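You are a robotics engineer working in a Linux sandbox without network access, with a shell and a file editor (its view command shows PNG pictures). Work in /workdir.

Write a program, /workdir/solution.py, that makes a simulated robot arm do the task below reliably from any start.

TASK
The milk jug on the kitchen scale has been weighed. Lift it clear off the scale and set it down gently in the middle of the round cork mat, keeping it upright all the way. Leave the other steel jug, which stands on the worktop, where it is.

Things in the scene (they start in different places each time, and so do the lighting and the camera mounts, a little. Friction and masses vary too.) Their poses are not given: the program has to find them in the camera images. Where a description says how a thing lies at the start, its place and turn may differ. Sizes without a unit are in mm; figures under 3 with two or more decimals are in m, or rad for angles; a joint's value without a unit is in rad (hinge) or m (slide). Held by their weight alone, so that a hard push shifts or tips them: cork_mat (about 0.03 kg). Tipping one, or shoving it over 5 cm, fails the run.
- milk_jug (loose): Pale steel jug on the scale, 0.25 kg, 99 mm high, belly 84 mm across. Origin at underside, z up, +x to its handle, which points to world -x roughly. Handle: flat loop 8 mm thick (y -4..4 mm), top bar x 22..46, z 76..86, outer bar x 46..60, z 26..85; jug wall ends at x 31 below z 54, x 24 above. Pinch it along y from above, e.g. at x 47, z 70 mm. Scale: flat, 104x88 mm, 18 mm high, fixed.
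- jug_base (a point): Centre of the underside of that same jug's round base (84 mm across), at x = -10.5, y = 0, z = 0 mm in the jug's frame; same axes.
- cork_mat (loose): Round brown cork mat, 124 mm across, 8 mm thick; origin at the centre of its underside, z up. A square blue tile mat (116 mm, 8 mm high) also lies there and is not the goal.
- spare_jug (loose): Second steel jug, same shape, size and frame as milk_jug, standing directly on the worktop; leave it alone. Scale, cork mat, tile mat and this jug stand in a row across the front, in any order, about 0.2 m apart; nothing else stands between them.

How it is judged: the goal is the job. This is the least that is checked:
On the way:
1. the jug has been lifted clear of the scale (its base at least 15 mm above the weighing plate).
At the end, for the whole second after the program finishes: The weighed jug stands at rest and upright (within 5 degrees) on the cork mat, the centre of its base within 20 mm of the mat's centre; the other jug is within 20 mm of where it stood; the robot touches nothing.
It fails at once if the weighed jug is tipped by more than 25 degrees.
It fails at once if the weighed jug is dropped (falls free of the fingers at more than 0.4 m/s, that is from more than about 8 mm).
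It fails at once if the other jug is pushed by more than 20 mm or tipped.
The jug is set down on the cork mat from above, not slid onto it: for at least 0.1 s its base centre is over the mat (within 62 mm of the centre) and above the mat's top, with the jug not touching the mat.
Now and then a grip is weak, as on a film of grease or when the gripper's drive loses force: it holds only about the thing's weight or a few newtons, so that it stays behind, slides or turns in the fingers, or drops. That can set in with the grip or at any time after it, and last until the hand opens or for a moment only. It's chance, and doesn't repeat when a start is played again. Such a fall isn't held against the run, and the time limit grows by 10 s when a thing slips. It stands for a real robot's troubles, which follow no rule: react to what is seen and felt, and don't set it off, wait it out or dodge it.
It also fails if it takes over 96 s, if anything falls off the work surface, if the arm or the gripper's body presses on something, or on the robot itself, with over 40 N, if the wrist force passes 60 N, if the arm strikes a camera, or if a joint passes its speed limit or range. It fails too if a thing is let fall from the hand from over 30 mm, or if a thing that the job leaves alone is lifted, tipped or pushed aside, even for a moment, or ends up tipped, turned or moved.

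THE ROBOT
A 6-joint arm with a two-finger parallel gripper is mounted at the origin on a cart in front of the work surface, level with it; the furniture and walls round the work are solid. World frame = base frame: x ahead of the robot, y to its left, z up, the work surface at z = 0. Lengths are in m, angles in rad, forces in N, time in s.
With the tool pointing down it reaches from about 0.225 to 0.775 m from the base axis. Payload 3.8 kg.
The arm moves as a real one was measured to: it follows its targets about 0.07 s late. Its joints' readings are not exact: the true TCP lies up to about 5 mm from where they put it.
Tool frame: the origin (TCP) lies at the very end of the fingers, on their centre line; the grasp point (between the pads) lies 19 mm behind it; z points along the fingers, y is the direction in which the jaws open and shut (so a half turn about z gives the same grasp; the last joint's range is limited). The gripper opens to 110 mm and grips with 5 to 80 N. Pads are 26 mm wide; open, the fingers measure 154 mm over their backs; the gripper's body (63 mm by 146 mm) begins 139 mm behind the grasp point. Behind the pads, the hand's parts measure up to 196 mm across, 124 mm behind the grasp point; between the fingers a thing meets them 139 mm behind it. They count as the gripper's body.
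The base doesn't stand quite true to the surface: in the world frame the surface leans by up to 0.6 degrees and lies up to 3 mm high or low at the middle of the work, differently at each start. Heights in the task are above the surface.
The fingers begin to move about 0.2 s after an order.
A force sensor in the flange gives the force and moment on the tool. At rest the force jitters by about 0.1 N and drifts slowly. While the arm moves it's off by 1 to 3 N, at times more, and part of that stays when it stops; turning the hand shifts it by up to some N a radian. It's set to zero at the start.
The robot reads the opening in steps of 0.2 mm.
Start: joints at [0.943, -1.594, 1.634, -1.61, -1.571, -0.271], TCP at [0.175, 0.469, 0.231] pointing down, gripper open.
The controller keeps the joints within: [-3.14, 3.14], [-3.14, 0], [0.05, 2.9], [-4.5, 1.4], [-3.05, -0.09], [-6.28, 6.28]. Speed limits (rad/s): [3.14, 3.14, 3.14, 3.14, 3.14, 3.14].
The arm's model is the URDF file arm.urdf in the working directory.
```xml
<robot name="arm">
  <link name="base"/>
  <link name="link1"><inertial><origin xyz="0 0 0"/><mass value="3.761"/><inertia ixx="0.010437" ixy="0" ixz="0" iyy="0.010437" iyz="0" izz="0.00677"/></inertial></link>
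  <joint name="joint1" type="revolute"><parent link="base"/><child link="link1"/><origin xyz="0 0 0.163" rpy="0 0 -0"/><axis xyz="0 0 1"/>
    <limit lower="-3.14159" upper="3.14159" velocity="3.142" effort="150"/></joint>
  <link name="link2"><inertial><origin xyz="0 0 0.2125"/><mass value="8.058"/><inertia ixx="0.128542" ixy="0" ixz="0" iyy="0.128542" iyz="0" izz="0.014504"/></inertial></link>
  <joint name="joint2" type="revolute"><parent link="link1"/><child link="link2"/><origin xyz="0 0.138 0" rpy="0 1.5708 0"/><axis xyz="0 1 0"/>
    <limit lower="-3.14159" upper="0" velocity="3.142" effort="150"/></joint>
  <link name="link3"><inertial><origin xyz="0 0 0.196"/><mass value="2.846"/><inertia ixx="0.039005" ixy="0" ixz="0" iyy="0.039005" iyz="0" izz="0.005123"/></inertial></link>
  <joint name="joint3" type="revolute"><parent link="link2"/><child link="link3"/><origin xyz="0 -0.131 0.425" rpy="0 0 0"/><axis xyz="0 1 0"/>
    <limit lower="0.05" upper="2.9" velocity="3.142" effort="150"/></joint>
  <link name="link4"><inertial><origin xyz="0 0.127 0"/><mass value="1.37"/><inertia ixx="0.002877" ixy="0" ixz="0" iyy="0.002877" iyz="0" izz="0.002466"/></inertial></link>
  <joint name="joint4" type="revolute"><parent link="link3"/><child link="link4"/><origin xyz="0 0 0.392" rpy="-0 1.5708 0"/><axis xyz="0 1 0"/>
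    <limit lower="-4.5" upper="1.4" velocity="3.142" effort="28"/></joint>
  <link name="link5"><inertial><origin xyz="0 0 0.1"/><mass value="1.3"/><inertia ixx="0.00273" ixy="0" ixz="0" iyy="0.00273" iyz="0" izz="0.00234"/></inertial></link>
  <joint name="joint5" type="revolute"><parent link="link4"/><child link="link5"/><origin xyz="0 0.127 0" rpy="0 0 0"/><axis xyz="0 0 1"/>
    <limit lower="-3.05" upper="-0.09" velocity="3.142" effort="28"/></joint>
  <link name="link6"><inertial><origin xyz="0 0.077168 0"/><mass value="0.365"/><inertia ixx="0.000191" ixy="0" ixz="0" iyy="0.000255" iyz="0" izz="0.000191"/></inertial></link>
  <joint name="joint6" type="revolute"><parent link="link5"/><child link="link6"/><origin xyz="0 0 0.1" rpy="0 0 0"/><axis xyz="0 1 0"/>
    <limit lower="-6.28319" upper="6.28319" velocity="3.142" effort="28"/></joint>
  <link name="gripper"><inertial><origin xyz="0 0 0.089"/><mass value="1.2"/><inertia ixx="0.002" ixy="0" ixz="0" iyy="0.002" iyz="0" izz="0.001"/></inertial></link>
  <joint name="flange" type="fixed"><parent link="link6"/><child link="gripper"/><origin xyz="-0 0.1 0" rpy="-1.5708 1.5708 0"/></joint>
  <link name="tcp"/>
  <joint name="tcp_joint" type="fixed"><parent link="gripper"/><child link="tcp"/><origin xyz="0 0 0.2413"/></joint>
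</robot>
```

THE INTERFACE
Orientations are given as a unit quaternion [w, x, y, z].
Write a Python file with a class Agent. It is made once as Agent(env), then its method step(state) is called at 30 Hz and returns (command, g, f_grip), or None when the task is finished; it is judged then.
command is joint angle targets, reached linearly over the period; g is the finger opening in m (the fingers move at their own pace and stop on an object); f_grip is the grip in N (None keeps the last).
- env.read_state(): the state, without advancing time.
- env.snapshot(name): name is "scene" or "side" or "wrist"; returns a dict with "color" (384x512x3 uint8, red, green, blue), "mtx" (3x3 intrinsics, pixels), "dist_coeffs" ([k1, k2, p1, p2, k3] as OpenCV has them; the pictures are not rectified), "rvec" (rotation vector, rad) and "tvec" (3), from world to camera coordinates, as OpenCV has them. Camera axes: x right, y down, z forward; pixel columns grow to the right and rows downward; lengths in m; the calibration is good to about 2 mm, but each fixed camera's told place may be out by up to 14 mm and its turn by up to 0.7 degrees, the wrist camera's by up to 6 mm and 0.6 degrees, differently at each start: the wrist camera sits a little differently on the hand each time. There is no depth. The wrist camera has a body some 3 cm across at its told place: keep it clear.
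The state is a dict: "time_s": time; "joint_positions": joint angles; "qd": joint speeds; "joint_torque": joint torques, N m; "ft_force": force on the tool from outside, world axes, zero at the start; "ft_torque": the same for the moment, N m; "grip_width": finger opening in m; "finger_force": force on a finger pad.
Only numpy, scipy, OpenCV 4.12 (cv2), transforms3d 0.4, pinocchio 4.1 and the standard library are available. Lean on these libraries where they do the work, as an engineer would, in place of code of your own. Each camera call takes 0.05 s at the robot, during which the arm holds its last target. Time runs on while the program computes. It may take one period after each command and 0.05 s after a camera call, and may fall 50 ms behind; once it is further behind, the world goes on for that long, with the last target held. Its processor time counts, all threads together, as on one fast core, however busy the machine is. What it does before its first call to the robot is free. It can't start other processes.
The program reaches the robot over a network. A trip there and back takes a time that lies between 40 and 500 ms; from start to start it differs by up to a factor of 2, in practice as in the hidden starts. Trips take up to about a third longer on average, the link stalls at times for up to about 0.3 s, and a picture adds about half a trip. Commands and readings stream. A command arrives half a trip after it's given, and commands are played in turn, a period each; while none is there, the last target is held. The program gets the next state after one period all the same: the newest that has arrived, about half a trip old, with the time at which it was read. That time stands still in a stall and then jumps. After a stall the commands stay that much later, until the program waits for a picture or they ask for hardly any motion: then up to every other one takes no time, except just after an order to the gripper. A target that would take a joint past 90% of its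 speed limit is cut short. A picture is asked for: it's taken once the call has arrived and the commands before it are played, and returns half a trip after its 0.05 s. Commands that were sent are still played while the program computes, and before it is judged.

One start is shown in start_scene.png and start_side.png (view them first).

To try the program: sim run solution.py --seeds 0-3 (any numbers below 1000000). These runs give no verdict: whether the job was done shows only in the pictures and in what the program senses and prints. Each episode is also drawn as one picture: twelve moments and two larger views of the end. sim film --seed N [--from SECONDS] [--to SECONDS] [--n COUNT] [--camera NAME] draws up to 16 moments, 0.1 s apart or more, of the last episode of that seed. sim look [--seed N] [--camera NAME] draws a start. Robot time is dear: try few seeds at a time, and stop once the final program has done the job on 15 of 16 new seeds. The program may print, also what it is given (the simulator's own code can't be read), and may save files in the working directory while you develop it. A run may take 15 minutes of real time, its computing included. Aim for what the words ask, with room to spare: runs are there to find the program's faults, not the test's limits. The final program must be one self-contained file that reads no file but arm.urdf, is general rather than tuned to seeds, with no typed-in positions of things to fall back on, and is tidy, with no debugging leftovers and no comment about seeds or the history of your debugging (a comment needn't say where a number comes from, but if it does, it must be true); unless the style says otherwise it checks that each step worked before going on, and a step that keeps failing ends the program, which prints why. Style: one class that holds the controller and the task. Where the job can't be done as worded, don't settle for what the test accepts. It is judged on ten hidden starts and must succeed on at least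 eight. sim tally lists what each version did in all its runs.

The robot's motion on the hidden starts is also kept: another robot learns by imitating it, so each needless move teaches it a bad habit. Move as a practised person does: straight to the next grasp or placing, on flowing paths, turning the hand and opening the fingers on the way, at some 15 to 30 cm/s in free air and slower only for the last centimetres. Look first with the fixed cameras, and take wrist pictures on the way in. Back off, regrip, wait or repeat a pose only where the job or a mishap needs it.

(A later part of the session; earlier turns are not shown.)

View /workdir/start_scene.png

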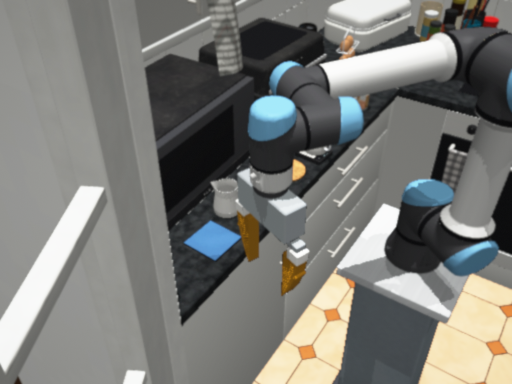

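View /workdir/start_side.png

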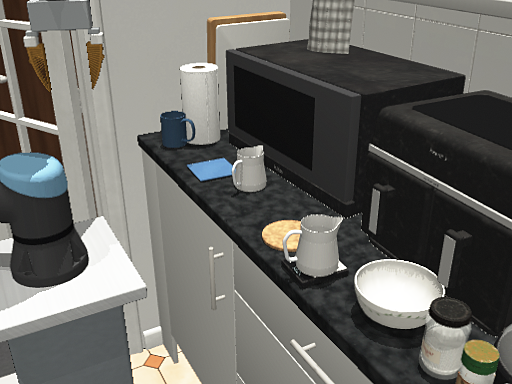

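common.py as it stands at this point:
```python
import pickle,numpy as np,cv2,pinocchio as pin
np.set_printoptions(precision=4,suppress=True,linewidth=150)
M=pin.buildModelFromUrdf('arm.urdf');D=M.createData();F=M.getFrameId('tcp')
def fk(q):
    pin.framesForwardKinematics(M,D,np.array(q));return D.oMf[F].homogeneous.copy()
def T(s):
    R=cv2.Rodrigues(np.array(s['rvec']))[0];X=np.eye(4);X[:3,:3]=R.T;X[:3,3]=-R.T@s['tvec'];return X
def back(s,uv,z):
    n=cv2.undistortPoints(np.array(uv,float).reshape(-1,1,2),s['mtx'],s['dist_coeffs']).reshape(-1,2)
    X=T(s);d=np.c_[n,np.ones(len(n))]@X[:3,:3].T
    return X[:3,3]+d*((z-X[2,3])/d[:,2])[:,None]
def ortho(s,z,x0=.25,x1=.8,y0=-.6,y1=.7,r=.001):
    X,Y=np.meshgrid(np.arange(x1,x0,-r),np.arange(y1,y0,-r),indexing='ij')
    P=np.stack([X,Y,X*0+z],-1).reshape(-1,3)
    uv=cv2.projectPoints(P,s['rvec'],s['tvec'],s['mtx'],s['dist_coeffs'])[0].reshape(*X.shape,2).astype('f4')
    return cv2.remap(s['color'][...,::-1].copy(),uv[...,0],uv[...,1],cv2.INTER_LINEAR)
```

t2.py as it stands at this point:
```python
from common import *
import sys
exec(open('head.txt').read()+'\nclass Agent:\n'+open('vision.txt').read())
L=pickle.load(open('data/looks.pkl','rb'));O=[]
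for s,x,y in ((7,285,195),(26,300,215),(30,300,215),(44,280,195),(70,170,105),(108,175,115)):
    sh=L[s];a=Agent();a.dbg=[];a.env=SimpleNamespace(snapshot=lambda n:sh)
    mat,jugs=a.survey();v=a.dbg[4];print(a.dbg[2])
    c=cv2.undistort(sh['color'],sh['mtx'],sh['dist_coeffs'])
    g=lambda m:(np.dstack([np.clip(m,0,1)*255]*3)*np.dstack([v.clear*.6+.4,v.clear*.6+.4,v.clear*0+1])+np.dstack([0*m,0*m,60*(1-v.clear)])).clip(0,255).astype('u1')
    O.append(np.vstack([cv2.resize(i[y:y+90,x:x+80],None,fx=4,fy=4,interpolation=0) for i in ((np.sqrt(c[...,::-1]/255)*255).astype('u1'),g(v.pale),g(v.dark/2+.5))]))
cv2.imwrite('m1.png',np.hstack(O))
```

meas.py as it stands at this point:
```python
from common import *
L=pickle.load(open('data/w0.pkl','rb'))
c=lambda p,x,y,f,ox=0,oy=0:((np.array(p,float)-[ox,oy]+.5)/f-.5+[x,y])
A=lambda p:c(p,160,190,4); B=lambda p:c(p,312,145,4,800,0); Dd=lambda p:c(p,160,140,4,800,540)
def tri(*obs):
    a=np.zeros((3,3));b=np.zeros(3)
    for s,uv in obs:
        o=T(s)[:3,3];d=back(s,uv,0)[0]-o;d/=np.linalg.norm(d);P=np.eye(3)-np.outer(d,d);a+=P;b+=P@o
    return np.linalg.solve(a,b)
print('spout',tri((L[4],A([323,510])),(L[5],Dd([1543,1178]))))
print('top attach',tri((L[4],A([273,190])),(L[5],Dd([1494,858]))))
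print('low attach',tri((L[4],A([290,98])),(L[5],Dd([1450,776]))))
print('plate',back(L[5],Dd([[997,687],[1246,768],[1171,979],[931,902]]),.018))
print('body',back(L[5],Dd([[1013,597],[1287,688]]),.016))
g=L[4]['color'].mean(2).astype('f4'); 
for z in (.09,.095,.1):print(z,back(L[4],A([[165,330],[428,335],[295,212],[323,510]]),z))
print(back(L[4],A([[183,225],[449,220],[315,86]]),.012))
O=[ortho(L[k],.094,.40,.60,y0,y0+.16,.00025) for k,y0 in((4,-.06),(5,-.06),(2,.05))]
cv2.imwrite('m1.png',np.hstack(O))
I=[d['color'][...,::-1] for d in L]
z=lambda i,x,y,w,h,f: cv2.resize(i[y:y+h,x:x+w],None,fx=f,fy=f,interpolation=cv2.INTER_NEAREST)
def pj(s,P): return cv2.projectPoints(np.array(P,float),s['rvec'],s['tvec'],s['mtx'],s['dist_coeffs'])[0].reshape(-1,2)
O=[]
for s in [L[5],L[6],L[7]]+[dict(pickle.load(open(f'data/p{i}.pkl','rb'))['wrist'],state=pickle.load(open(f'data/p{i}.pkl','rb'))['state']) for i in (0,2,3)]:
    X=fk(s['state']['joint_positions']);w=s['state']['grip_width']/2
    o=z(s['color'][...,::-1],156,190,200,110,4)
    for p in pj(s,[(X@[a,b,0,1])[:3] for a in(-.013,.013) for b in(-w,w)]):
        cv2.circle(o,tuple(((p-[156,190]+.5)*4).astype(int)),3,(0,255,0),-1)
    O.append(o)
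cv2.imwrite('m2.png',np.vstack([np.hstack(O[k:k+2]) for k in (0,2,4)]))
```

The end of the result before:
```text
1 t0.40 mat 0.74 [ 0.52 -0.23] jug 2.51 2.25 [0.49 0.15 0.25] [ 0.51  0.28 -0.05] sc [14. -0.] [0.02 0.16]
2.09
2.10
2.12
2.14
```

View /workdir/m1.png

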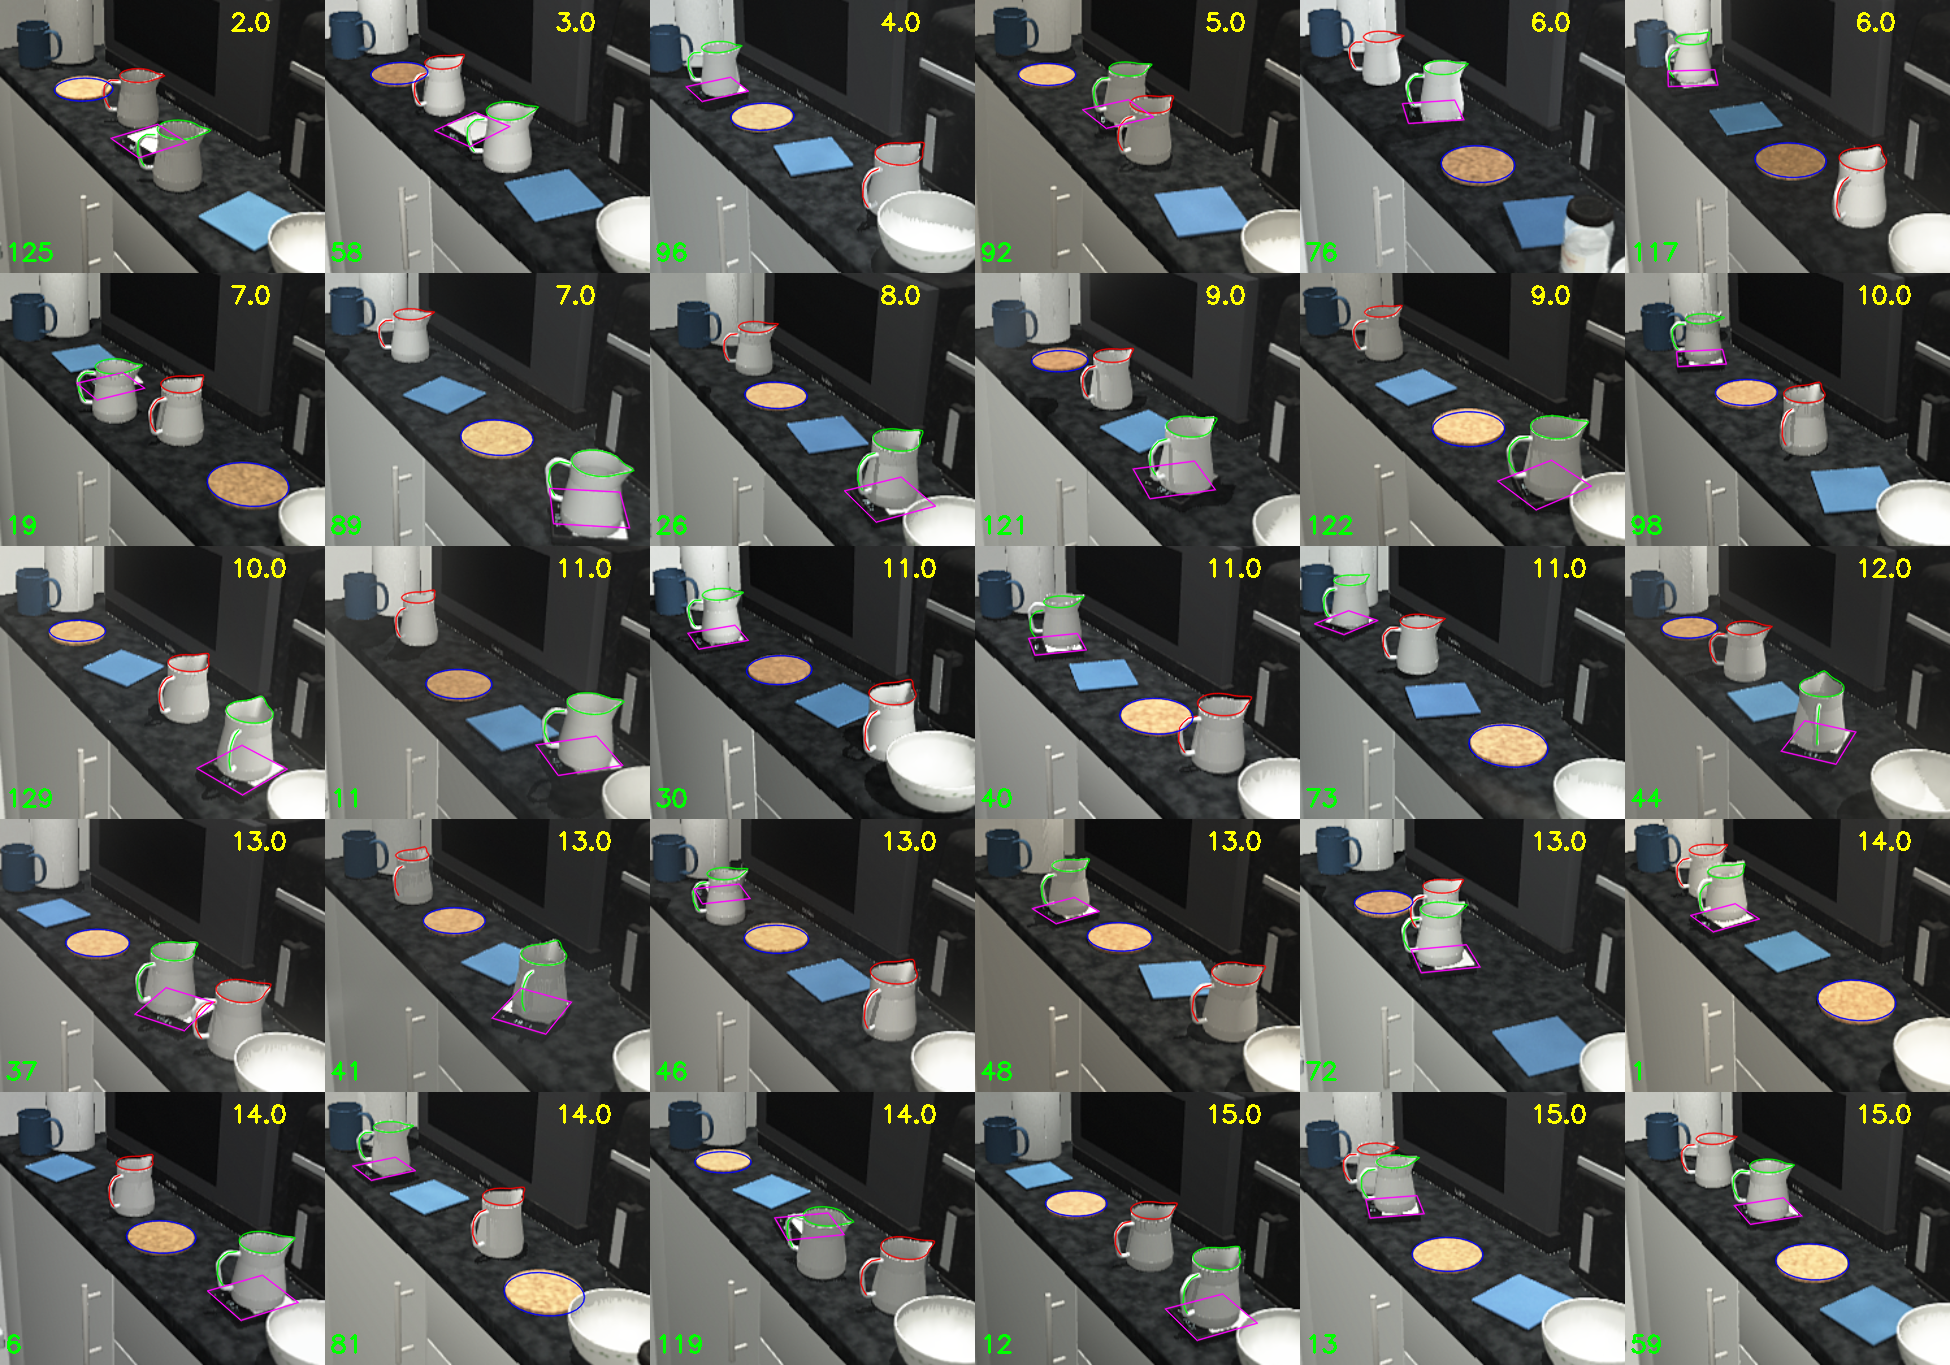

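```bash
cd /workdir; cat >> head.txt <<'E'

# Handling.
GRASP_REACH, GRASP_HEIGHT = 0.059, 0.055  # TCP on the handle: behind the base centre, and above it
HOVER_HEIGHT = 0.175  # TCP above the worktop for a wrist picture
CARRY_HEIGHT = SCALE_HEIGHT + 0.028  # jug's base above the worktop
OPEN_WIDE, OPEN_NARROW, GRIP_FORCE = 0.110, 0.040, 60.0
PERIOD, SPEED, TURN_RATE, TOUCH_SPEED = 1 / 30, 0.28, 1.3, 0.008
E
cat > ctrl.txt <<'E'
    def __init__(self, env):
        cv2.setNumThreads(1)
        self.env = env
        self.model = pin.buildModelFromUrdf(str(Path(__file__).with_name("arm.urdf")))
        self.data = self.model.createData()
        self.tcp = self.model.getFrameId("tcp")
        self.state = self.joints = self.hand = None
        self.readings = deque(maxlen=6)
        self.opening, self.grip_force = OPEN_WIDE, GRIP_FORCE
        self.mount_error = None
        self.script = self.run()
        self.dbg = []

    def step(self, state):
        self.state = state
        if self.joints is None:
            self.joints = np.array(state["joint_positions"], float)
            self.hand = self.hand_pose(self.joints)
        if not self.readings or state["time_s"] > self.readings[-1]["time_s"]:
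            self.readings.append(state)
        try:
            next(self.script)
        except StopIteration:
            return None
        except RuntimeError as reason:
            print(f"Stopped: {reason}.")
            return None
        return self.joints, self.opening, self.grip_force

    # -------------------------------------------------------------------- task

    def run(self):
        mat, (jug, spare) = self.survey()
        yield from self.hover(jug)
        view, seen = self.look_at_jug(jug)
        scale, match = self.find_scale(view, seen)
        print('side', jug, 'wrist', seen, 'scale', scale, match, 'mount', self.mount_error)
        shift = seen[:2] - jug[:2]
        mat[:2] += shift; spare[:2] += shift
        jug = seen
        self.worktop = jug[2] - (SCALE_HEIGHT if np.linalg.norm(scale[:2] - jug[:2]) < 0.06 else 0)
        self.mark('descend')
        grasp = self.hand_for(jug)
        self.opening = OPEN_NARROW
        move = grasp - self.hand
        across = self.leg(move * [1, 1, 0, 1], 0.0, 0.15)
        yield from self.glide([across, self.leg(move * [0, 0, 1, 0], max(across.end - 0.45, 0), 0.16)])
        self.mark('close')
        self.opening = 0.0
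        yield from self.wait(lambda: self.state['grip_width'] < 0.012 and self.state['finger_force'] > 40, 3)
        self.mark('lift')
        yield from self.carry(jug, mat, spare)
        self.mark('look')
        view = self.wrist_view()
        held = self.jug_for(self.hand)
        self.hide_jug(view, held)
        found, seen = self.find_mat(view, self.span(mat[0], 0.05, 0.005), self.span(mat[1], 0.05, 0.005), self.worktop + MAT_HEIGHT)
        print('mat', mat, found, seen)
        goal = self.hand_for(np.r_[found, self.hand[3]])
        move = goal + [0, 0, 0.010, 0] - self.hand
        self.mark('lower')
        yield from self.glide([self.leg(move, 0, 0.1)])
        self.mark('touch')
        f0 = self.wrench()[2]
        while self.state['ft_force'][2] - f0 < 2 and self.hand[2] > goal[2] - 0.012:
            self.command(self.hand - [0, 0, TOUCH_SPEED * PERIOD, 0])
            yield
        z = self.hand_pose(self.state['joint_positions'])[2]
        print('touch', z - goal[2], self.hand[2] - z)
        self.mark('touched')
        yield from self.glide([self.leg(np.array([0, 0, z - self.hand[2], 0]), 0, 0.1)])
        self.opening = OPEN_NARROW
        self.mark('open')
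        yield from self.wait(lambda: self.state['grip_width'] > 0.02, 3)
        self.opening = OPEN_WIDE
        self.mark('rise')
        yield from self.glide([self.leg(np.array([0, 0, HOVER_HEIGHT - self.hand[2], 0]))])
        view, jug = self.look_at_jug(np.r_[found, self.hand[3]])
        m2, seen = self.find_mat(view, self.span(found[0], 0.03, 0.005), self.span(found[1], 0.03, 0.005), jug[2])
        print('end', jug, m2, seen)

    def mark(self, s): pass

    def hover(self, jug):
        pose = self.hand_for(np.r_[jug[:3], np.clip(jug[3], -0.9, 0.9)])
        pose[2] = HOVER_HEIGHT
        yield from self.glide([self.leg(pose - self.hand)])

    def carry(self, jug, mat, spare):
        """Lift the jug and take it in one arc to above the mat, over the other jug if that is in the way."""
        goal = self.hand_for([*mat[:2], self.worktop + CARRY_HEIGHT, np.clip(self.hand[3], -0.8, 0.8)])
        line = mat[:2] - jug[:2]
        length = np.linalg.norm(line)
        along = (spare[:2] - jug[:2]) @ line / length
        over = 0 < along < length
        top = goal[2] + (JUG_HEIGHT + 0.025 - CARRY_HEIGHT if over else 0.0)
        up = self.leg([0, 0, top - self.hand[2], 0], speed=0.2)
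        move = (goal - self.hand) * [1, 1, 0, 1]
        if not over:
            return (yield from self.glide([up, self.leg(move, 0.6 * up.end)]))
        across = self.leg(move)
        times = np.arange(0, across.end, PERIOD)
        close = times[np.abs(length * self.progress(across, times) - along) < 0.13]
        start = max(0.4 * up.end, 0.8 * up.end - close[0])
        across = self.leg(move, start)
        down = self.leg([0, 0, goal[2] - top, 0], start + close[-1] - 0.15, speed=0.2)
        return (yield from self.glide([up, across, down]))

    @staticmethod
    def hand_for(jug):
        x, y, z, yaw = jug
        return np.array([x - GRASP_REACH * np.cos(yaw), y - GRASP_REACH * np.sin(yaw), z + GRASP_HEIGHT, yaw])

    def jug_for(self, hand):
        return 2 * hand - self.hand_for(hand)

    # ------------------------------------------------------------------ motion

    def tool_frame(self, joints):
        pin.framesForwardKinematics(self.model, self.data, np.asarray(joints, float))
        return self.data.oMf[self.tcp].copy()

    def hand_pose(self, joints):
        frame = self.tool_frame(joints)
        return np.r_[frame.translation, np.arctan2(frame.rotation[1, 0], frame.rotation[0, 0])]

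    def command(self, pose):
        """Set the joint targets for a hand pose close to the last one."""
        target = pin.SE3(pin.rpy.rpyToMatrix(np.pi, 0.0, pose[3]), pose[:3])
        for _ in range(3):
            error = pin.log6(self.tool_frame(self.joints).actInv(target)).vector
            jacobian = pin.computeFrameJacobian(self.model, self.data, self.joints, self.tcp)
            self.joints = self.joints + np.linalg.solve(jacobian, error)
        self.hand = pose

    @staticmethod
    def leg(move, start=0.0, speed=SPEED):
        """A straight stroke of the hand that speeds up, cruises and slows down."""
        move = np.asarray(move, float)
        cruise = max(np.linalg.norm(move[:3]) / speed, abs(move[3]) / TURN_RATE, 0.01)
        ramp = np.clip(np.sqrt(0.5 * cruise), 0.15, 0.5)
        return SimpleNamespace(move=move, start=start, ramp=ramp, end=start + max(cruise, ramp) + ramp)

    @staticmethod
    def progress(leg, time):
        def run_up(t):
            phase = np.clip(t / leg.ramp, 0, 1)
            return leg.ramp * (phase - np.sin(np.pi * phase) / np.pi) / 2 + np.maximum(t - leg.ramp, 0)

        braking = leg.end - leg.ramp
        return (run_up(time - leg.start) - run_up(time - braking)) / (braking - leg.start)

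    def glide(self, legs, alarm=lambda: False):
        """Play overlapping strokes as one motion; brake and return False if the alarm is raised."""
        origin, time, pace = self.hand, 0.0, 1.0
        while time < max(leg.end for leg in legs) and pace > 0:
            if pace < 1 or alarm():
                pace = max(pace - 0.15, 0.0)
            time += pace * PERIOD
            self.command(origin + sum(leg.move * self.progress(leg, time) for leg in legs))
            yield
        return pace == 1

    def wait(self, done, timeout):
        """Hold still until done() and say whether that came in time."""
        for _ in range(round(timeout / PERIOD)):
            if done():
                return True
            yield
        return False

    def wrench(self):
        """The mean force and moment of the last few readings."""
        return np.mean([np.r_[state["ft_force"], state["ft_torque"]] for state in self.readings], axis=0)
E
cat > wrist.txt <<'E'

    def wrist_view(self):
        """A wrist picture, with the camera's place corrected by the fingertips and the fingers blocked out."""
        view = self.take_view("wrist")
        half = self.env.read_state()["grip_width"] / 2

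        def finger(side, depths, across, grow=0.0):
            """Points in the hand's frame on a finger: across is -1 on its back, +1 on its pad."""
            depths, across = np.broadcast_arrays(depths, across)
            return np.column_stack([across * (PAD_HALF_WIDTH + grow),
                                    side * (half - grow + (across == -1) * (FINGER_TAPER * depths + 2 * grow)), depths])

        if self.mount_error is None:
            brown = np.clip((view.warmth - 0.05) / 0.3, 0, 1) * np.clip(2.5 - view.low / 50, 0, 1)
            depths = np.r_[np.linspace(0.002, 0.04, 10), np.zeros(10), np.linspace(0.002, 0.04, 10)]
            across = np.r_[-np.ones(10), np.linspace(-0.85, 0.85, 10), np.ones(10)]

            def score(errors, gap):
                inner, outer = (self.placed(np.vstack([finger(side, depths, across, grow) for side in (-1, 1)]),
                                            self.hand) for grow in (-gap, gap))
                shift = self.placed(errors, [0, 0, 0, self.hand[3]])[0][:, None]
                return (self.sample(view, brown, inner - shift) - self.sample(view, brown, outer - shift)).mean(axis=1)

            errors = self.grid(*[self.span(0.0, 0.008, 0.002)] * 3)
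            self.mount_error, match = self.polish(lambda e: score(e, 0.0007), errors[np.argmax(score(errors, 0.0015))],
                                                  [0.001, 0.001, 0.002])
            self.dbg.append(('fing', match))
        view.eye = view.eye + self.placed(self.mount_error[None], [0, 0, 0, self.hand[3]])[0, 0]
        for side in (-1, 1):
            corners = finger(side, np.array([0.0, 0.0, 0.13, 0.13]), np.array([-1, 1, -1, 1]), 0.0015)
            self.hide(view, self.placed(corners, self.hand)[0])
        self.rate_shades(view)
        return view

    def look_at_jug(self, guess, reach=0.06):
        """Find an upright jug near the guess by its thin bright rim; returns the view and the pose, or None."""
        view = self.wrist_view()
        lines = np.minimum(cv2.morphologyEx(np.log(view.low), cv2.MORPH_TOPHAT, np.ones((3, 3))), 0.4) * view.clear
        broad, sharp = (cv2.GaussianBlur(lines, (0, 0), sigma) for sigma in (1.6, 0.8))
        rim = self.rim()

        def score(poses, image=sharp, shape=rim):
            return self.sample(view, image, self.placed(shape, poses)).mean(axis=1)

        poses = self.grid(self.span(guess[0], reach, 0.0025), self.span(guess[1], reach, 0.0025),
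                          self.span(guess[2], 0.01, 0.01), [0.0])
        likely = poses[np.argsort(score(poses, broad, rim[::2]))[-12:]]
        poses = (likely[:, None] + self.grid([0], [0], [0], self.span(0.0, 2.0, 0.08))).reshape(-1, 4)
        jug, match = self.polish(score, poses[np.argmax(score(poses, broad))], [0.001, 0.001, 0.004, 0.05])
        self.dbg.append(('rim', match))
        self.hide_jug(view, jug)
        return view, jug
E
cat > build.sh <<'E'
(cat head.txt; printf '\n\nclass Agent:\n'; cat ctrl.txt vision.txt wrist.txt) > solution.py
E
cat > devtail.txt <<'E'


import pickle, os, time as _t
np.set_printoptions(precision=4, suppress=True, linewidth=200)
class _Env:
    def __init__(s, env, a): s.env=env; s.a=a
    def read_state(s): return s.env.read_state()
    def snapshot(s, n):
        d=s.env.snapshot(n); s.a.shots.append(dict(d,name=n,hand=s.a.hand.copy(),state=s.env.read_state())); return d
_Base=Agent
class Agent(_Base):
    def __init__(s, env):
        s.shots=[]; s.log=[]; s.marks=[]; super().__init__(_Env(env,s))
    def mark(s,m): s.marks.append((m,len(s.log)))
    def step(s, st):
        t=_t.process_time(); r=super().step(st); t=_t.process_time()-t
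        s.log.append((st,s.hand.copy(),s.opening,t,s.hand_pose(st['joint_positions'])))
        if r is None:
            n=len([f for f in os.listdir('data') if f.startswith('r')])
            while os.path.exists(f'data/r{n}.pkl'): n+=1
            pickle.dump((s.shots,s.log,s.marks),open(f'data/r{n}.pkl','wb'))
            print('saved',n,[d for d in s.dbg if isinstance(d,tuple)],'cpu',[round(l[3],2) for l in s.log if l[3]>.03])
        return r
E
sh build.sh
cat > twrist.py <<'E'
from common import *
import solution,time
from solution import *
L=pickle.load(open('data/w0.pkl','rb'))
for k,g in ((4,[.52,0.01,.009,0]),(2,[.52,.1,.009,0]),(5,[.52,0,.009,0])):
    sh=L[k];a=Agent(SimpleNamespace(snapshot=lambda n:sh,read_state=lambda:sh['state']));a.hand=a.hand_pose(sh['qc'])
    t=time.process_time();v,j=a.look_at_jug(np.array(g));print(j,a.mount_error,a.dbg,time.process_time()-t,a.find_scale(v,j),time.process_time()-t)
cv2.imwrite('m1.png',(cv2.undistort(sh['color'],sh['mtx'],sh['dist_coeffs'])[...,::-1]*(v.clear[...,None]*.5+.5)).astype('u1'))
E
OMP_NUM_THREADS=1 python twrist.py; python -c "import matplotlib"
```

```text
[ 0.5323 -0.0107 -0.0043  0.1665] [-0.0027 -0.0025  0.0028] [('fing', np.float64(0.7446714639663696)), ('rim', np.float64(0.16831755638122559))] 0.17249074399999997 (array([ 0.4996, -0.1264,  0.018 , -0.1914]), np.float64(44.6749153137207)) 0.24407094499999993
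[ 0.5209  0.1199 -0.0058  0.1557] [-0.0028 -0.0022  0.0019] [('fing', np.float64(0.6925985217094421)), ('rim', np.float64(0.16903117299079895))] 0.062415318 (array([ 0.5153, -0.0076,  0.018 , -0.5349]), np.float64(18.491989135742188)) 0.141925827
[ 0.5307 -0.0103 -0.0028  0.1778] [-0.0031 -0.0025  0.0027] [('fing', np.float64(0.7031619548797607)), ('rim', np.float64(0.08965802192687988))] 0.057962952999999984 (array([ 0.4984, -0.1244,  0.018 , -0.3287]), np.float64(76.87486267089844)) 0.13252270399999988
Traceback (most recent call last):
  File "<string>", line 1, in <module>
    import matplotlib
ModuleNotFoundError: No module named 'matplotlib'
```

```bash
cd /workdir; cat solution.py devtail.txt > dev.py; sim run dev.py --seeds 0; cat > show.py <<'E'
from common import *
import sys
shots,log,marks=pickle.load(open(f'data/r{sys.argv[1]}.pkl','rb'));mk={i:m for m,i in marks}
a=[i for m,i in marks if m==sys.argv[2]][0];b=[i for m,i in marks if m==sys.argv[3] and i>a] or [len(log)]
for i in range(a,b[0]):
    st,h,g,t,p=log[i]
    if i in mk: print('--',mk[i])
    if i%int(sys.argv[4])==0:
        c,s=np.cos(p[3]),np.sin(p[3]);m=st['ft_torque']
        print(f"{st['time_s']:.2f} cmd {h[0]:.3f} {h[1]:.3f} {h[2]:.4f} z {p[2]:.4f} w {st['grip_width']*1000:.1f} ff {st['finger_force']:.0f} F",st['ft_force'].round(1),'M',np.round([c*m[0]+s*m[1],c*m[1]-s*m[0],m[2]],3))
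E
python show.py 0 descend end 2
```

```text
seed 0: ran (15.84 s, 0.53 s of it while the program computed)
  peaks (forces smoothed over 0.04 s; joint_speed as a share of its limit): {'wrist_N': 55.1, 'joint_speed': 0.51}
  printed:
    side [ 0.4517 -0.0723  0.009  -0.35  ] wrist [ 0.4583 -0.0831  0.0173 -0.256 ] scale [ 0.4593 -0.0754  0.018   0.0101] 20.945383071899414 mount [-0.0017 -0.0028  0.001 ]
    mat [0.4855 0.0995 0.008 ] [0.4938 0.1167 0.0073] 0.42036605
    touch 0.0014367421382260812 -0.004770075471559332
    end [ 0.493   0.1154  0.0078 -0.2575] [0.495  0.1151 0.0078] 0.6528253
    saved 0 [('fing', np.float64(0.7160597443580627)), ('rim', np.float64(0.10966953635215759)), ('rim', np.float64(0.11313487589359283))] cpu [0.58, 0.18, 0.03, 0.1]
seed 0 drawn, picture: /workdir/pics/film_6_0.png
1 run
-- descend
3.38 cmd 0.396 -0.052 0.1750 z 0.1853 w 109.9 ff 0 F [-9.7 -4.6 -0.3] M [-0.304  0.152  0.024]
4.43 cmd 0.397 -0.053 0.1748 z 0.1750 w 109.9 ff 0 F [-10.2  -6.1   0.1] M [-0.34   0.236  0.049]
4.50 cmd 0.397 -0.056 0.1735 z 0.1750 w 109.9 ff 0 F [-10.   -6.2   0.1] M [-0.343  0.233  0.047]
4.53 cmd 0.399 -0.060 0.1705 z 0.1750 w 109.9 ff 0 F [-10.2  -6.1  -0.2] M [-0.337  0.235  0.052]
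4.60 cmd 0.400 -0.064 0.1654 z 0.1750 w 109.9 ff 0 F [-10.1  -6.1  -0. ] M [-0.344  0.237  0.048]
4.67 cmd 0.401 -0.067 0.1582 z 0.1750 w 109.9 ff 0 F [-10.2  -6.4  -0.1] M [-0.337  0.241  0.043]
4.77 cmd 0.401 -0.068 0.1491 z 0.1750 w 109.9 ff 0 F [-10.2  -6.2  -0.1] M [-0.342  0.23   0.047]
4.83 cmd 0.401 -0.068 0.1388 z 0.1750 w 109.9 ff 0 F [-10.2  -6.3   0.1] M [-0.339  0.246  0.04 ]
4.84 cmd 0.401 -0.068 0.1281 z 0.1750 w 109.9 ff 0 F [-10.1  -6.    0.2] M [-0.34   0.235  0.043]
4.90 cmd 0.401 -0.068 0.1174 z 0.1750 w 109.9 ff 0 F [-10.1  -6.    0. ] M [-0.315  0.253  0.045]
4.97 cmd 0.401 -0.068 0.1068 z 0.1749 w 109.9 ff 0 F [-10.1  -6.5   0. ] M [-0.379  0.215  0.046]
5.10 cmd 0.401 -0.068 0.0966 z 0.1745 w 90.1 ff 0 F [-10.8  -5.7   0.1] M [-0.227  0.33   0.044]
5.15 cmd 0.401 -0.068 0.0878 z 0.1736 w 71.1 ff 0 F [-11.2  -6.3   0.3] M [-0.267  0.307  0.037]
5.17 cmd 0.401 -0.068 0.0809 z 0.1728 w 61.2 ff 0 F [-10.6  -7.1   0.6] M [-0.289  0.289  0.042]
5.24 cmd 0.401 -0.068 0.0761 z 0.1692 w 45.1 ff 0 F [-9.9 -7.4  0.8] M [-0.349  0.255  0.045]
5.31 cmd 0.401 -0.068 0.0735 z 0.1635 w 41.2 ff 0 F [-9.5 -8.1  0.2] M [-0.42   0.189  0.047]
5.40 cmd 0.401 -0.068 0.0724 z 0.1524 w 40.2 ff 0 F [-10.3  -7.6  -0.1] M [-0.446  0.197  0.055]
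5.48 cmd 0.401 -0.068 0.0723 z 0.1399 w 40.0 ff 0 F [-10.2  -8.    0.4] M [-0.37   0.242  0.046]
-- close
5.55 cmd 0.401 -0.068 0.0723 z 0.1293 w 40.0 ff 0 F [-10.1  -7.2   1.2] M [-0.354  0.254  0.046]
5.62 cmd 0.401 -0.068 0.0723 z 0.1186 w 40.0 ff 0 F [-10.5  -7.2   0.5] M [-0.354  0.256  0.048]
5.67 cmd 0.401 -0.068 0.0723 z 0.1093 w 40.0 ff 0 F [-9.6 -7.6  0.6] M [-0.36   0.247  0.049]
5.74 cmd 0.401 -0.068 0.0723 z 0.0990 w 40.0 ff 0 F [-9.8 -7.7  0.5] M [-0.355  0.249  0.047]
5.78 cmd 0.401 -0.068 0.0723 z 0.0943 w 40.0 ff 0 F [-10.1  -7.9   0. ] M [-0.361  0.251  0.053]
5.80 cmd 0.401 -0.068 0.0723 z 0.0909 w 40.0 ff 0 F [-10.   -7.5  -0.3] M [-0.35   0.263  0.051]
5.87 cmd 0.401 -0.068 0.0723 z 0.0833 w 40.0 ff 0 F [-9.9 -7.9 -0.2] M [-0.357  0.246  0.045]
6.03 cmd 0.401 -0.068 0.0723 z 0.0736 w 40.0 ff 0 F [-10.1  -7.2   0. ] M [-0.352  0.247  0.056]
6.09 cmd 0.401 -0.068 0.0723 z 0.0725 w 40.0 ff 0 F [-10.   -7.3  -0.3] M [-0.355  0.261  0.051]
6.09 cmd 0.401 -0.068 0.0723 z 0.0725 w 40.0 ff 0 F [-10.   -7.3  -0.3] M [-0.355  0.261  0.051]
6.16 cmd 0.401 -0.068 0.0723 z 0.0722 w 40.0 ff 0 F [-10.1  -7.2   0. ] M [-0.351  0.254  0.051]
6.22 cmd 0.401 -0.068 0.0723 z 0.0723 w 40.0 ff 0 F [-10.2  -7.4  -0.1] M [-0.354  0.248  0.052]
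6.35 cmd 0.401 -0.068 0.0723 z 0.0723 w 17.1 ff 0 F [-10.   -7.2   0.2] M [-0.36   0.243  0.051]
6.40 cmd 0.401 -0.068 0.0723 z 0.0723 w 6.0 ff 5 F [-10.9  -8.9  -0.1] M [-0.679  0.372  0.067]
6.40 cmd 0.401 -0.068 0.0723 z 0.0723 w 6.0 ff 5 F [-10.9  -8.9  -0.1] M [-0.679  0.372  0.067]
-- lift
6.46 cmd 0.401 -0.068 0.0726 z 0.0723 w 3.9 ff 60 F [-10.1  -6.9  -0. ] M [-0.168  0.274  0.072]
6.53 cmd 0.401 -0.068 0.0749 z 0.0723 w 3.9 ff 60 F [-10.1  -6.8  -0.1] M [-0.178  0.268  0.065]
6.68 cmd 0.401 -0.068 0.0798 z 0.0723 w 3.9 ff 60 F [-9.9 -7.   0. ] M [-0.183  0.273  0.072]
6.78 cmd 0.401 -0.068 0.0865 z 0.0723 w 3.9 ff 60 F [-10.   -7.    0.2] M [-0.175  0.278  0.065]
6.84 cmd 0.401 -0.068 0.0932 z 0.0723 w 3.9 ff 60 F [-10.2  -6.8   0.1] M [-0.171  0.277  0.072]
6.87 cmd 0.401 -0.068 0.0979 z 0.0723 w 3.9 ff 60 F [-10.1  -6.9   0. ] M [-0.174  0.273  0.076]
6.89 cmd 0.402 -0.065 0.1000 z 0.0723 w 3.9 ff 60 F [-10.   -7.1   0.4] M [-0.175  0.278  0.078]
6.96 cmd 0.402 -0.060 0.1003 z 0.0723 w 3.9 ff 60 F [-10.1  -6.8   0. ] M [-0.188  0.276  0.068]
7.10 cmd 0.404 -0.051 0.1003 z 0.0725 w 3.9 ff 60 F [-9.7 -6.9 -2. ] M [-0.245  0.173  0.067]
7.17 cmd 0.406 -0.038 0.1003 z 0.0739 w 3.9 ff 60 F [-10.3  -7.1  -3.8] M [-0.405  0.5    0.042]
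7.23 cmd 0.408 -0.022 0.1003 z 0.0777 w 3.9 ff 60 F [-9.9 -6.7 -4.4] M [-0.29   0.421  0.067]
7.30 cmd 0.411 -0.004 0.1003 z 0.0837 w 3.9 ff 60 F [-10.1  -7.9  -3.8] M [-0.414  0.411  0.045]
7.34 cmd 0.414 0.015 0.1003 z 0.0875 w 3.9 ff 60 F [-9.6 -7.8 -0.6] M [-0.343  0.36   0.048]
7.38 cmd 0.416 0.033 0.1003 z 0.0899 w 3.9 ff 60 F [-9.8 -7.7 -4.1] M [-0.377  0.383  0.051]
7.45 cmd 0.419 0.052 0.1003 z 0.0943 w 3.9 ff 60 F [-10.2  -7.6  -3.2] M [-0.403  0.418  0.042]
7.54 cmd 0.422 0.069 0.1003 z 0.0987 w 3.9 ff 60 F [-9.6 -6.6 -2.1] M [-0.271  0.365  0.053]
7.61 cmd 0.424 0.085 0.1003 z 0.0994 w 3.9 ff 60 F [-10.4  -8.9  -3.5] M [-0.686  0.415  0.029]
7.69 cmd 0.426 0.098 0.1003 z 0.1000 w 3.9 ff 60 F [-10.5  -8.9  -2.7] M [-0.648  0.375  0.041]
7.76 cmd 0.427 0.107 0.1003 z 0.1000 w 3.9 ff 60 F [-10.6  -9.   -2.6] M [-0.691  0.392  0.039]
7.84 cmd 0.428 0.112 0.1003 z 0.1000 w 3.9 ff 60 F [-10.   -8.8  -2.7] M [-0.611  0.378  0.04 ]
7.91 cmd 0.428 0.114 0.1003 z 0.1000 w 3.9 ff 60 F [-10.3  -7.5  -2.4] M [-0.51   0.387  0.05 ]
7.97 cmd 0.428 0.114 0.1003 z 0.1000 w 3.9 ff 60 F [-10.2  -7.9  -2.8] M [-0.416  0.405  0.046]
-- lower
8.00 cmd 0.428 0.114 0.1003 z 0.1001 w 3.9 ff 60 F [-10.8  -7.9  -2.9] M [-0.367  0.417  0.048]
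8.98 cmd 0.428 0.115 0.1000 z 0.1000 w 3.9 ff 60 F [-10.3  -7.8  -2.9] M [-0.352  0.411  0.047]
9.05 cmd 0.429 0.115 0.0989 z 0.1000 w 3.9 ff 60 F [-10.2  -7.9  -3.2] M [-0.355  0.406  0.047]
9.09 cmd 0.429 0.117 0.0967 z 0.1000 w 3.9 ff 60 F [-10.3  -7.6  -3. ] M [-0.359  0.415  0.047]
9.16 cmd 0.430 0.119 0.0934 z 0.1000 w 3.9 ff 60 F [-10.1  -7.7  -3.1] M [-0.352  0.419  0.053]
9.26 cmd 0.432 0.121 0.0893 z 0.1000 w 3.9 ff 60 F [-10.3  -7.8  -3.1] M [-0.358  0.413  0.051]
9.32 cmd 0.433 0.124 0.0848 z 0.1000 w 3.9 ff 60 F [-10.2  -7.7  -3.1] M [-0.349  0.419  0.047]
9.38 cmd 0.434 0.127 0.0805 z 0.1000 w 3.9 ff 60 F [-10.   -7.6  -3.2] M [-0.355  0.407  0.047]
9.45 cmd 0.435 0.129 0.0769 z 0.1000 w 3.9 ff 60 F [-10.1  -7.8  -3.2] M [-0.353  0.413  0.047]
9.52 cmd 0.436 0.130 0.0743 z 0.1000 w 3.9 ff 60 F [-10.3  -8.   -3. ] M [-0.376  0.413  0.047]
9.57 cmd 0.437 0.131 0.0729 z 0.0998 w 3.9 ff 60 F [-10.3  -7.9  -2.7] M [-0.379  0.436  0.043]
9.63 cmd 0.437 0.132 0.0723 z 0.0991 w 3.9 ff 60 F [-10.1  -8.1  -2.5] M [-0.415  0.422  0.048]
9.71 cmd 0.437 0.132 0.0723 z 0.0972 w 3.9 ff 60 F [-10.4  -8.1  -2.7] M [-0.424  0.417  0.048]
-- touch
9.78 cmd 0.437 0.132 0.0717 z 0.0944 w 3.9 ff 60 F [-10.4  -8.   -2.3] M [-0.405  0.416  0.051]
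9.85 cmd 0.437 0.132 0.0712 z 0.0901 w 3.9 ff 60 F [-9.9 -7.7 -2.2] M [-0.359  0.377  0.041]
9.92 cmd 0.437 0.132 0.0707 z 0.0871 w 3.9 ff 60 F [-10.9  -7.7  -2.6] M [-0.371  0.545  0.06 ]
9.98 cmd 0.437 0.132 0.0701 z 0.0843 w 3.9 ff 60 F [-10.6  -7.9  -2.5] M [-0.461  0.378  0.04 ]
9.99 cmd 0.437 0.132 0.0696 z 0.0838 w 3.9 ff 60 F [-10.6  -7.5  -2.7] M [-0.419  0.388  0.044]
10.06 cmd 0.437 0.132 0.0691 z 0.0798 w 3.9 ff 60 F [-9.7 -6.7 -2.9] M [-0.305  0.414  0.049]
10.12 cmd 0.437 0.132 0.0685 z 0.0763 w 3.9 ff 60 F [-9.7 -6.8 -3.5] M [-0.259  0.398  0.05 ]
10.25 cmd 0.437 0.132 0.0680 z 0.0727 w 3.9 ff 60 F [-10.4  -7.4  -3.1] M [-0.295  0.397  0.047]
10.32 cmd 0.437 0.132 0.0675 z 0.0721 w 3.9 ff 60 F [-10.2  -7.9  -2.9] M [-0.316  0.409  0.053]
10.38 cmd 0.437 0.132 0.0669 z 0.0717 w 3.9 ff 60 F [-10.3  -7.7  -2.7] M [-0.345  0.408  0.049]
10.45 cmd 0.437 0.132 0.0664 z 0.0712 w 3.9 ff 60 F [-10.2  -7.4  -2.9] M [-0.34   0.411  0.053]
10.51 cmd 0.437 0.132 0.0659 z 0.0707 w 3.9 ff 60 F [-10.1  -7.5  -2.7] M [-0.336  0.414  0.047]
10.57 cmd 0.437 0.132 0.0653 z 0.0702 w 3.9 ff 60 F [-10.3  -7.6  -2.6] M [-0.338  0.415  0.048]
10.65 cmd 0.437 0.132 0.0648 z 0.0696 w 3.9 ff 60 F [-9.9 -7.6 -2.5] M [-0.338  0.408  0.045]
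10.72 cmd 0.437 0.132 0.0643 z 0.0691 w 3.9 ff 60 F [-10.   -7.6  -2.3] M [-0.333  0.408  0.046]
10.79 cmd 0.437 0.132 0.0637 z 0.0685 w 3.9 ff 60 F [-10.4  -7.7  -2.6] M [-0.346  0.415  0.056]
10.86 cmd 0.437 0.132 0.0632 z 0.0679 w 3.9 ff 60 F [-10.2  -7.5  -2.4] M [-0.331  0.408  0.045]
10.93 cmd 0.437 0.132 0.0627 z 0.0674 w 3.9 ff 60 F [-10.2  -7.5  -2.9] M [-0.329  0.414  0.049]
10.98 cmd 0.437 0.132 0.0621 z 0.0669 w 3.9 ff 60 F [-9.9 -7.5 -2.8] M [-0.346  0.411  0.049]
11.05 cmd 0.437 0.132 0.0616 z 0.0664 w 3.9 ff 60 F [-9.9 -7.4 -2.8] M [-0.33   0.408  0.05 ]
11.09 cmd 0.437 0.132 0.0611 z 0.0661 w 3.9 ff 60 F [-10.1  -7.5  -2.8] M [-0.343  0.414  0.05 ]
11.10 cmd 0.437 0.132 0.0605 z 0.0660 w 3.9 ff 60 F [-10.1  -7.8  -2.9] M [-0.342  0.408  0.054]
11.17 cmd 0.437 0.132 0.0600 z 0.0655 w 3.9 ff 60 F [-10.5  -7.5  -3. ] M [-0.349  0.409  0.053]
11.23 cmd 0.437 0.132 0.0595 z 0.0649 w 3.9 ff 60 F [-10.2  -7.3  -3. ] M [-0.344  0.419  0.05 ]
11.37 cmd 0.437 0.132 0.0589 z 0.0639 w 3.9 ff 60 F [-11.4  -7.8  -0.6] M [-0.442  0.535  0.032]
-- touched
11.46 cmd 0.437 0.132 0.0592 z 0.0634 w 3.9 ff 60 F [-11.8  -8.2   3.2] M [-0.605  0.731  0.022]
11.53 cmd 0.437 0.132 0.0607 z 0.0631 w 3.9 ff 60 F [-15.9  -8.   12.5] M [-0.875  1.942  0.036]
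11.58 cmd 0.437 0.132 0.0626 z 0.0629 w 3.9 ff 60 F [-18.2  -7.8  18.7] M [-1.055  2.694  0.038]
11.65 cmd 0.437 0.132 0.0636 z 0.0627 w 3.9 ff 60 F [-21.   -7.6  26.4] M [-1.26   3.571  0.045]
11.72 cmd 0.437 0.132 0.0637 z 0.0625 w 3.9 ff 60 F [-25.9  -7.7  34.4] M [-1.604  5.051  0.045]
-- open
11.77 cmd 0.437 0.132 0.0637 z 0.0624 w 3.9 ff 60 F [-24.4  -7.2  36.9] M [-1.288  4.724  0.035]
11.83 cmd 0.437 0.132 0.0637 z 0.0621 w 3.9 ff 60 F [-27.5  -6.6  43. ] M [-1.431  5.759  0.053]
11.88 cmd 0.437 0.132 0.0637 z 0.0619 w 3.9 ff 60 F [-29.9  -6.6  47.3] M [-1.588  6.578  0.055]
11.94 cmd 0.437 0.132 0.0637 z 0.0616 w 3.9 ff 60 F [-32.6  -6.   52.9] M [-1.77   7.56   0.065]
12.01 cmd 0.437 0.132 0.0637 z 0.0613 w 3.9 ff 60 F [-25.7  -5.8  45.2] M [-0.973  5.287  0.047]
12.08 cmd 0.437 0.132 0.0637 z 0.0616 w 3.9 ff 60 F [-18.7  -6.   28.9] M [-0.499  3.003  0.054]
12.15 cmd 0.437 0.132 0.0637 z 0.0622 w 3.9 ff 60 F [-7.3 -7.7  2.2] M [-0.135 -0.585  0.07 ]
12.18 cmd 0.437 0.132 0.0637 z 0.0626 w 3.9 ff 60 F [-9.1 -7.3 -0.9] M [-0.194  0.062  0.057]
12.23 cmd 0.437 0.132 0.0637 z 0.0631 w 3.9 ff 60 F [-10.3  -7.4  -2.9] M [-0.387  0.469  0.046]
12.30 cmd 0.437 0.132 0.0637 z 0.0635 w 3.9 ff 60 F [-10.3  -7.1  -3. ] M [-0.311  0.422  0.056]
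12.43 cmd 0.437 0.132 0.0637 z 0.0635 w 3.9 ff 60 F [-10.4  -7.2  -3. ] M [-0.336  0.416  0.053]
-- rise
12.53 cmd 0.437 0.132 0.0638 z 0.0637 w 23.9 ff 0 F [-10.   -7.3   0. ] M [-0.345  0.254  0.045]
12.59 cmd 0.437 0.132 0.0647 z 0.0637 w 36.1 ff 0 F [-10.2  -7.2  -0. ] M [-0.333  0.249  0.045]
12.65 cmd 0.437 0.132 0.0682 z 0.0637 w 38.8 ff 0 F [-9.9 -7.3  0.2] M [-0.344  0.252  0.054]
12.71 cmd 0.437 0.132 0.0752 z 0.0637 w 39.7 ff 0 F [-9.9 -7.3  0.1] M [-0.337  0.25   0.049]
12.78 cmd 0.437 0.132 0.0860 z 0.0637 w 39.9 ff 0 F [-10.2  -7.3   0. ] M [-0.344  0.248  0.048]
12.85 cmd 0.437 0.132 0.1001 z 0.0637 w 40.0 ff 0 F [-10.1  -7.4   0.1] M [-0.347  0.254  0.051]
12.92 cmd 0.437 0.132 0.1163 z 0.0637 w 40.0 ff 0 F [-10.1  -7.4   0. ] M [-0.347  0.251  0.044]
12.98 cmd 0.437 0.132 0.1327 z 0.0637 w 40.0 ff 0 F [-10.1  -7.2   0.2] M [-0.343  0.245  0.05 ]
13.05 cmd 0.437 0.132 0.1478 z 0.0637 w 40.0 ff 0 F [-10.   -7.4   0.1] M [-0.344  0.247  0.05 ]
13.12 cmd 0.437 0.132 0.1599 z 0.0640 w 40.0 ff 0 F [-10.1  -7.3  -0.3] M [-0.34   0.266  0.05 ]
13.18 cmd 0.437 0.132 0.1684 z 0.0649 w 40.0 ff 0 F [-10.   -7.3  -0.7] M [-0.337  0.239  0.047]
13.24 cmd 0.437 0.132 0.1731 z 0.0680 w 46.8 ff 0 F [-10.3  -7.5  -1.6] M [-0.363  0.25   0.049]
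13.32 cmd 0.437 0.132 0.1748 z 0.0756 w 72.3 ff 0 F [-10.1  -7.8  -1.5] M [-0.351  0.267  0.048]
13.38 cmd 0.437 0.132 0.1750 z 0.0864 w 97.5 ff 0 F [-9.9 -7.5 -1.8] M [-0.351  0.257  0.045]
```

View /workdir/pics/film_6_0.png

```bash
cd /workdir; python -c "
from common import *
shots,log,marks=pickle.load(open('data/r0.pkl','rb'))
cv2.imwrite('m1.png',np.hstack([cv2.resize(s['color'][140:384,156:366,::-1],None,fx=3,fy=3,interpolation=2) for s in shots[1:]]))"
```

View /workdir/m1.png

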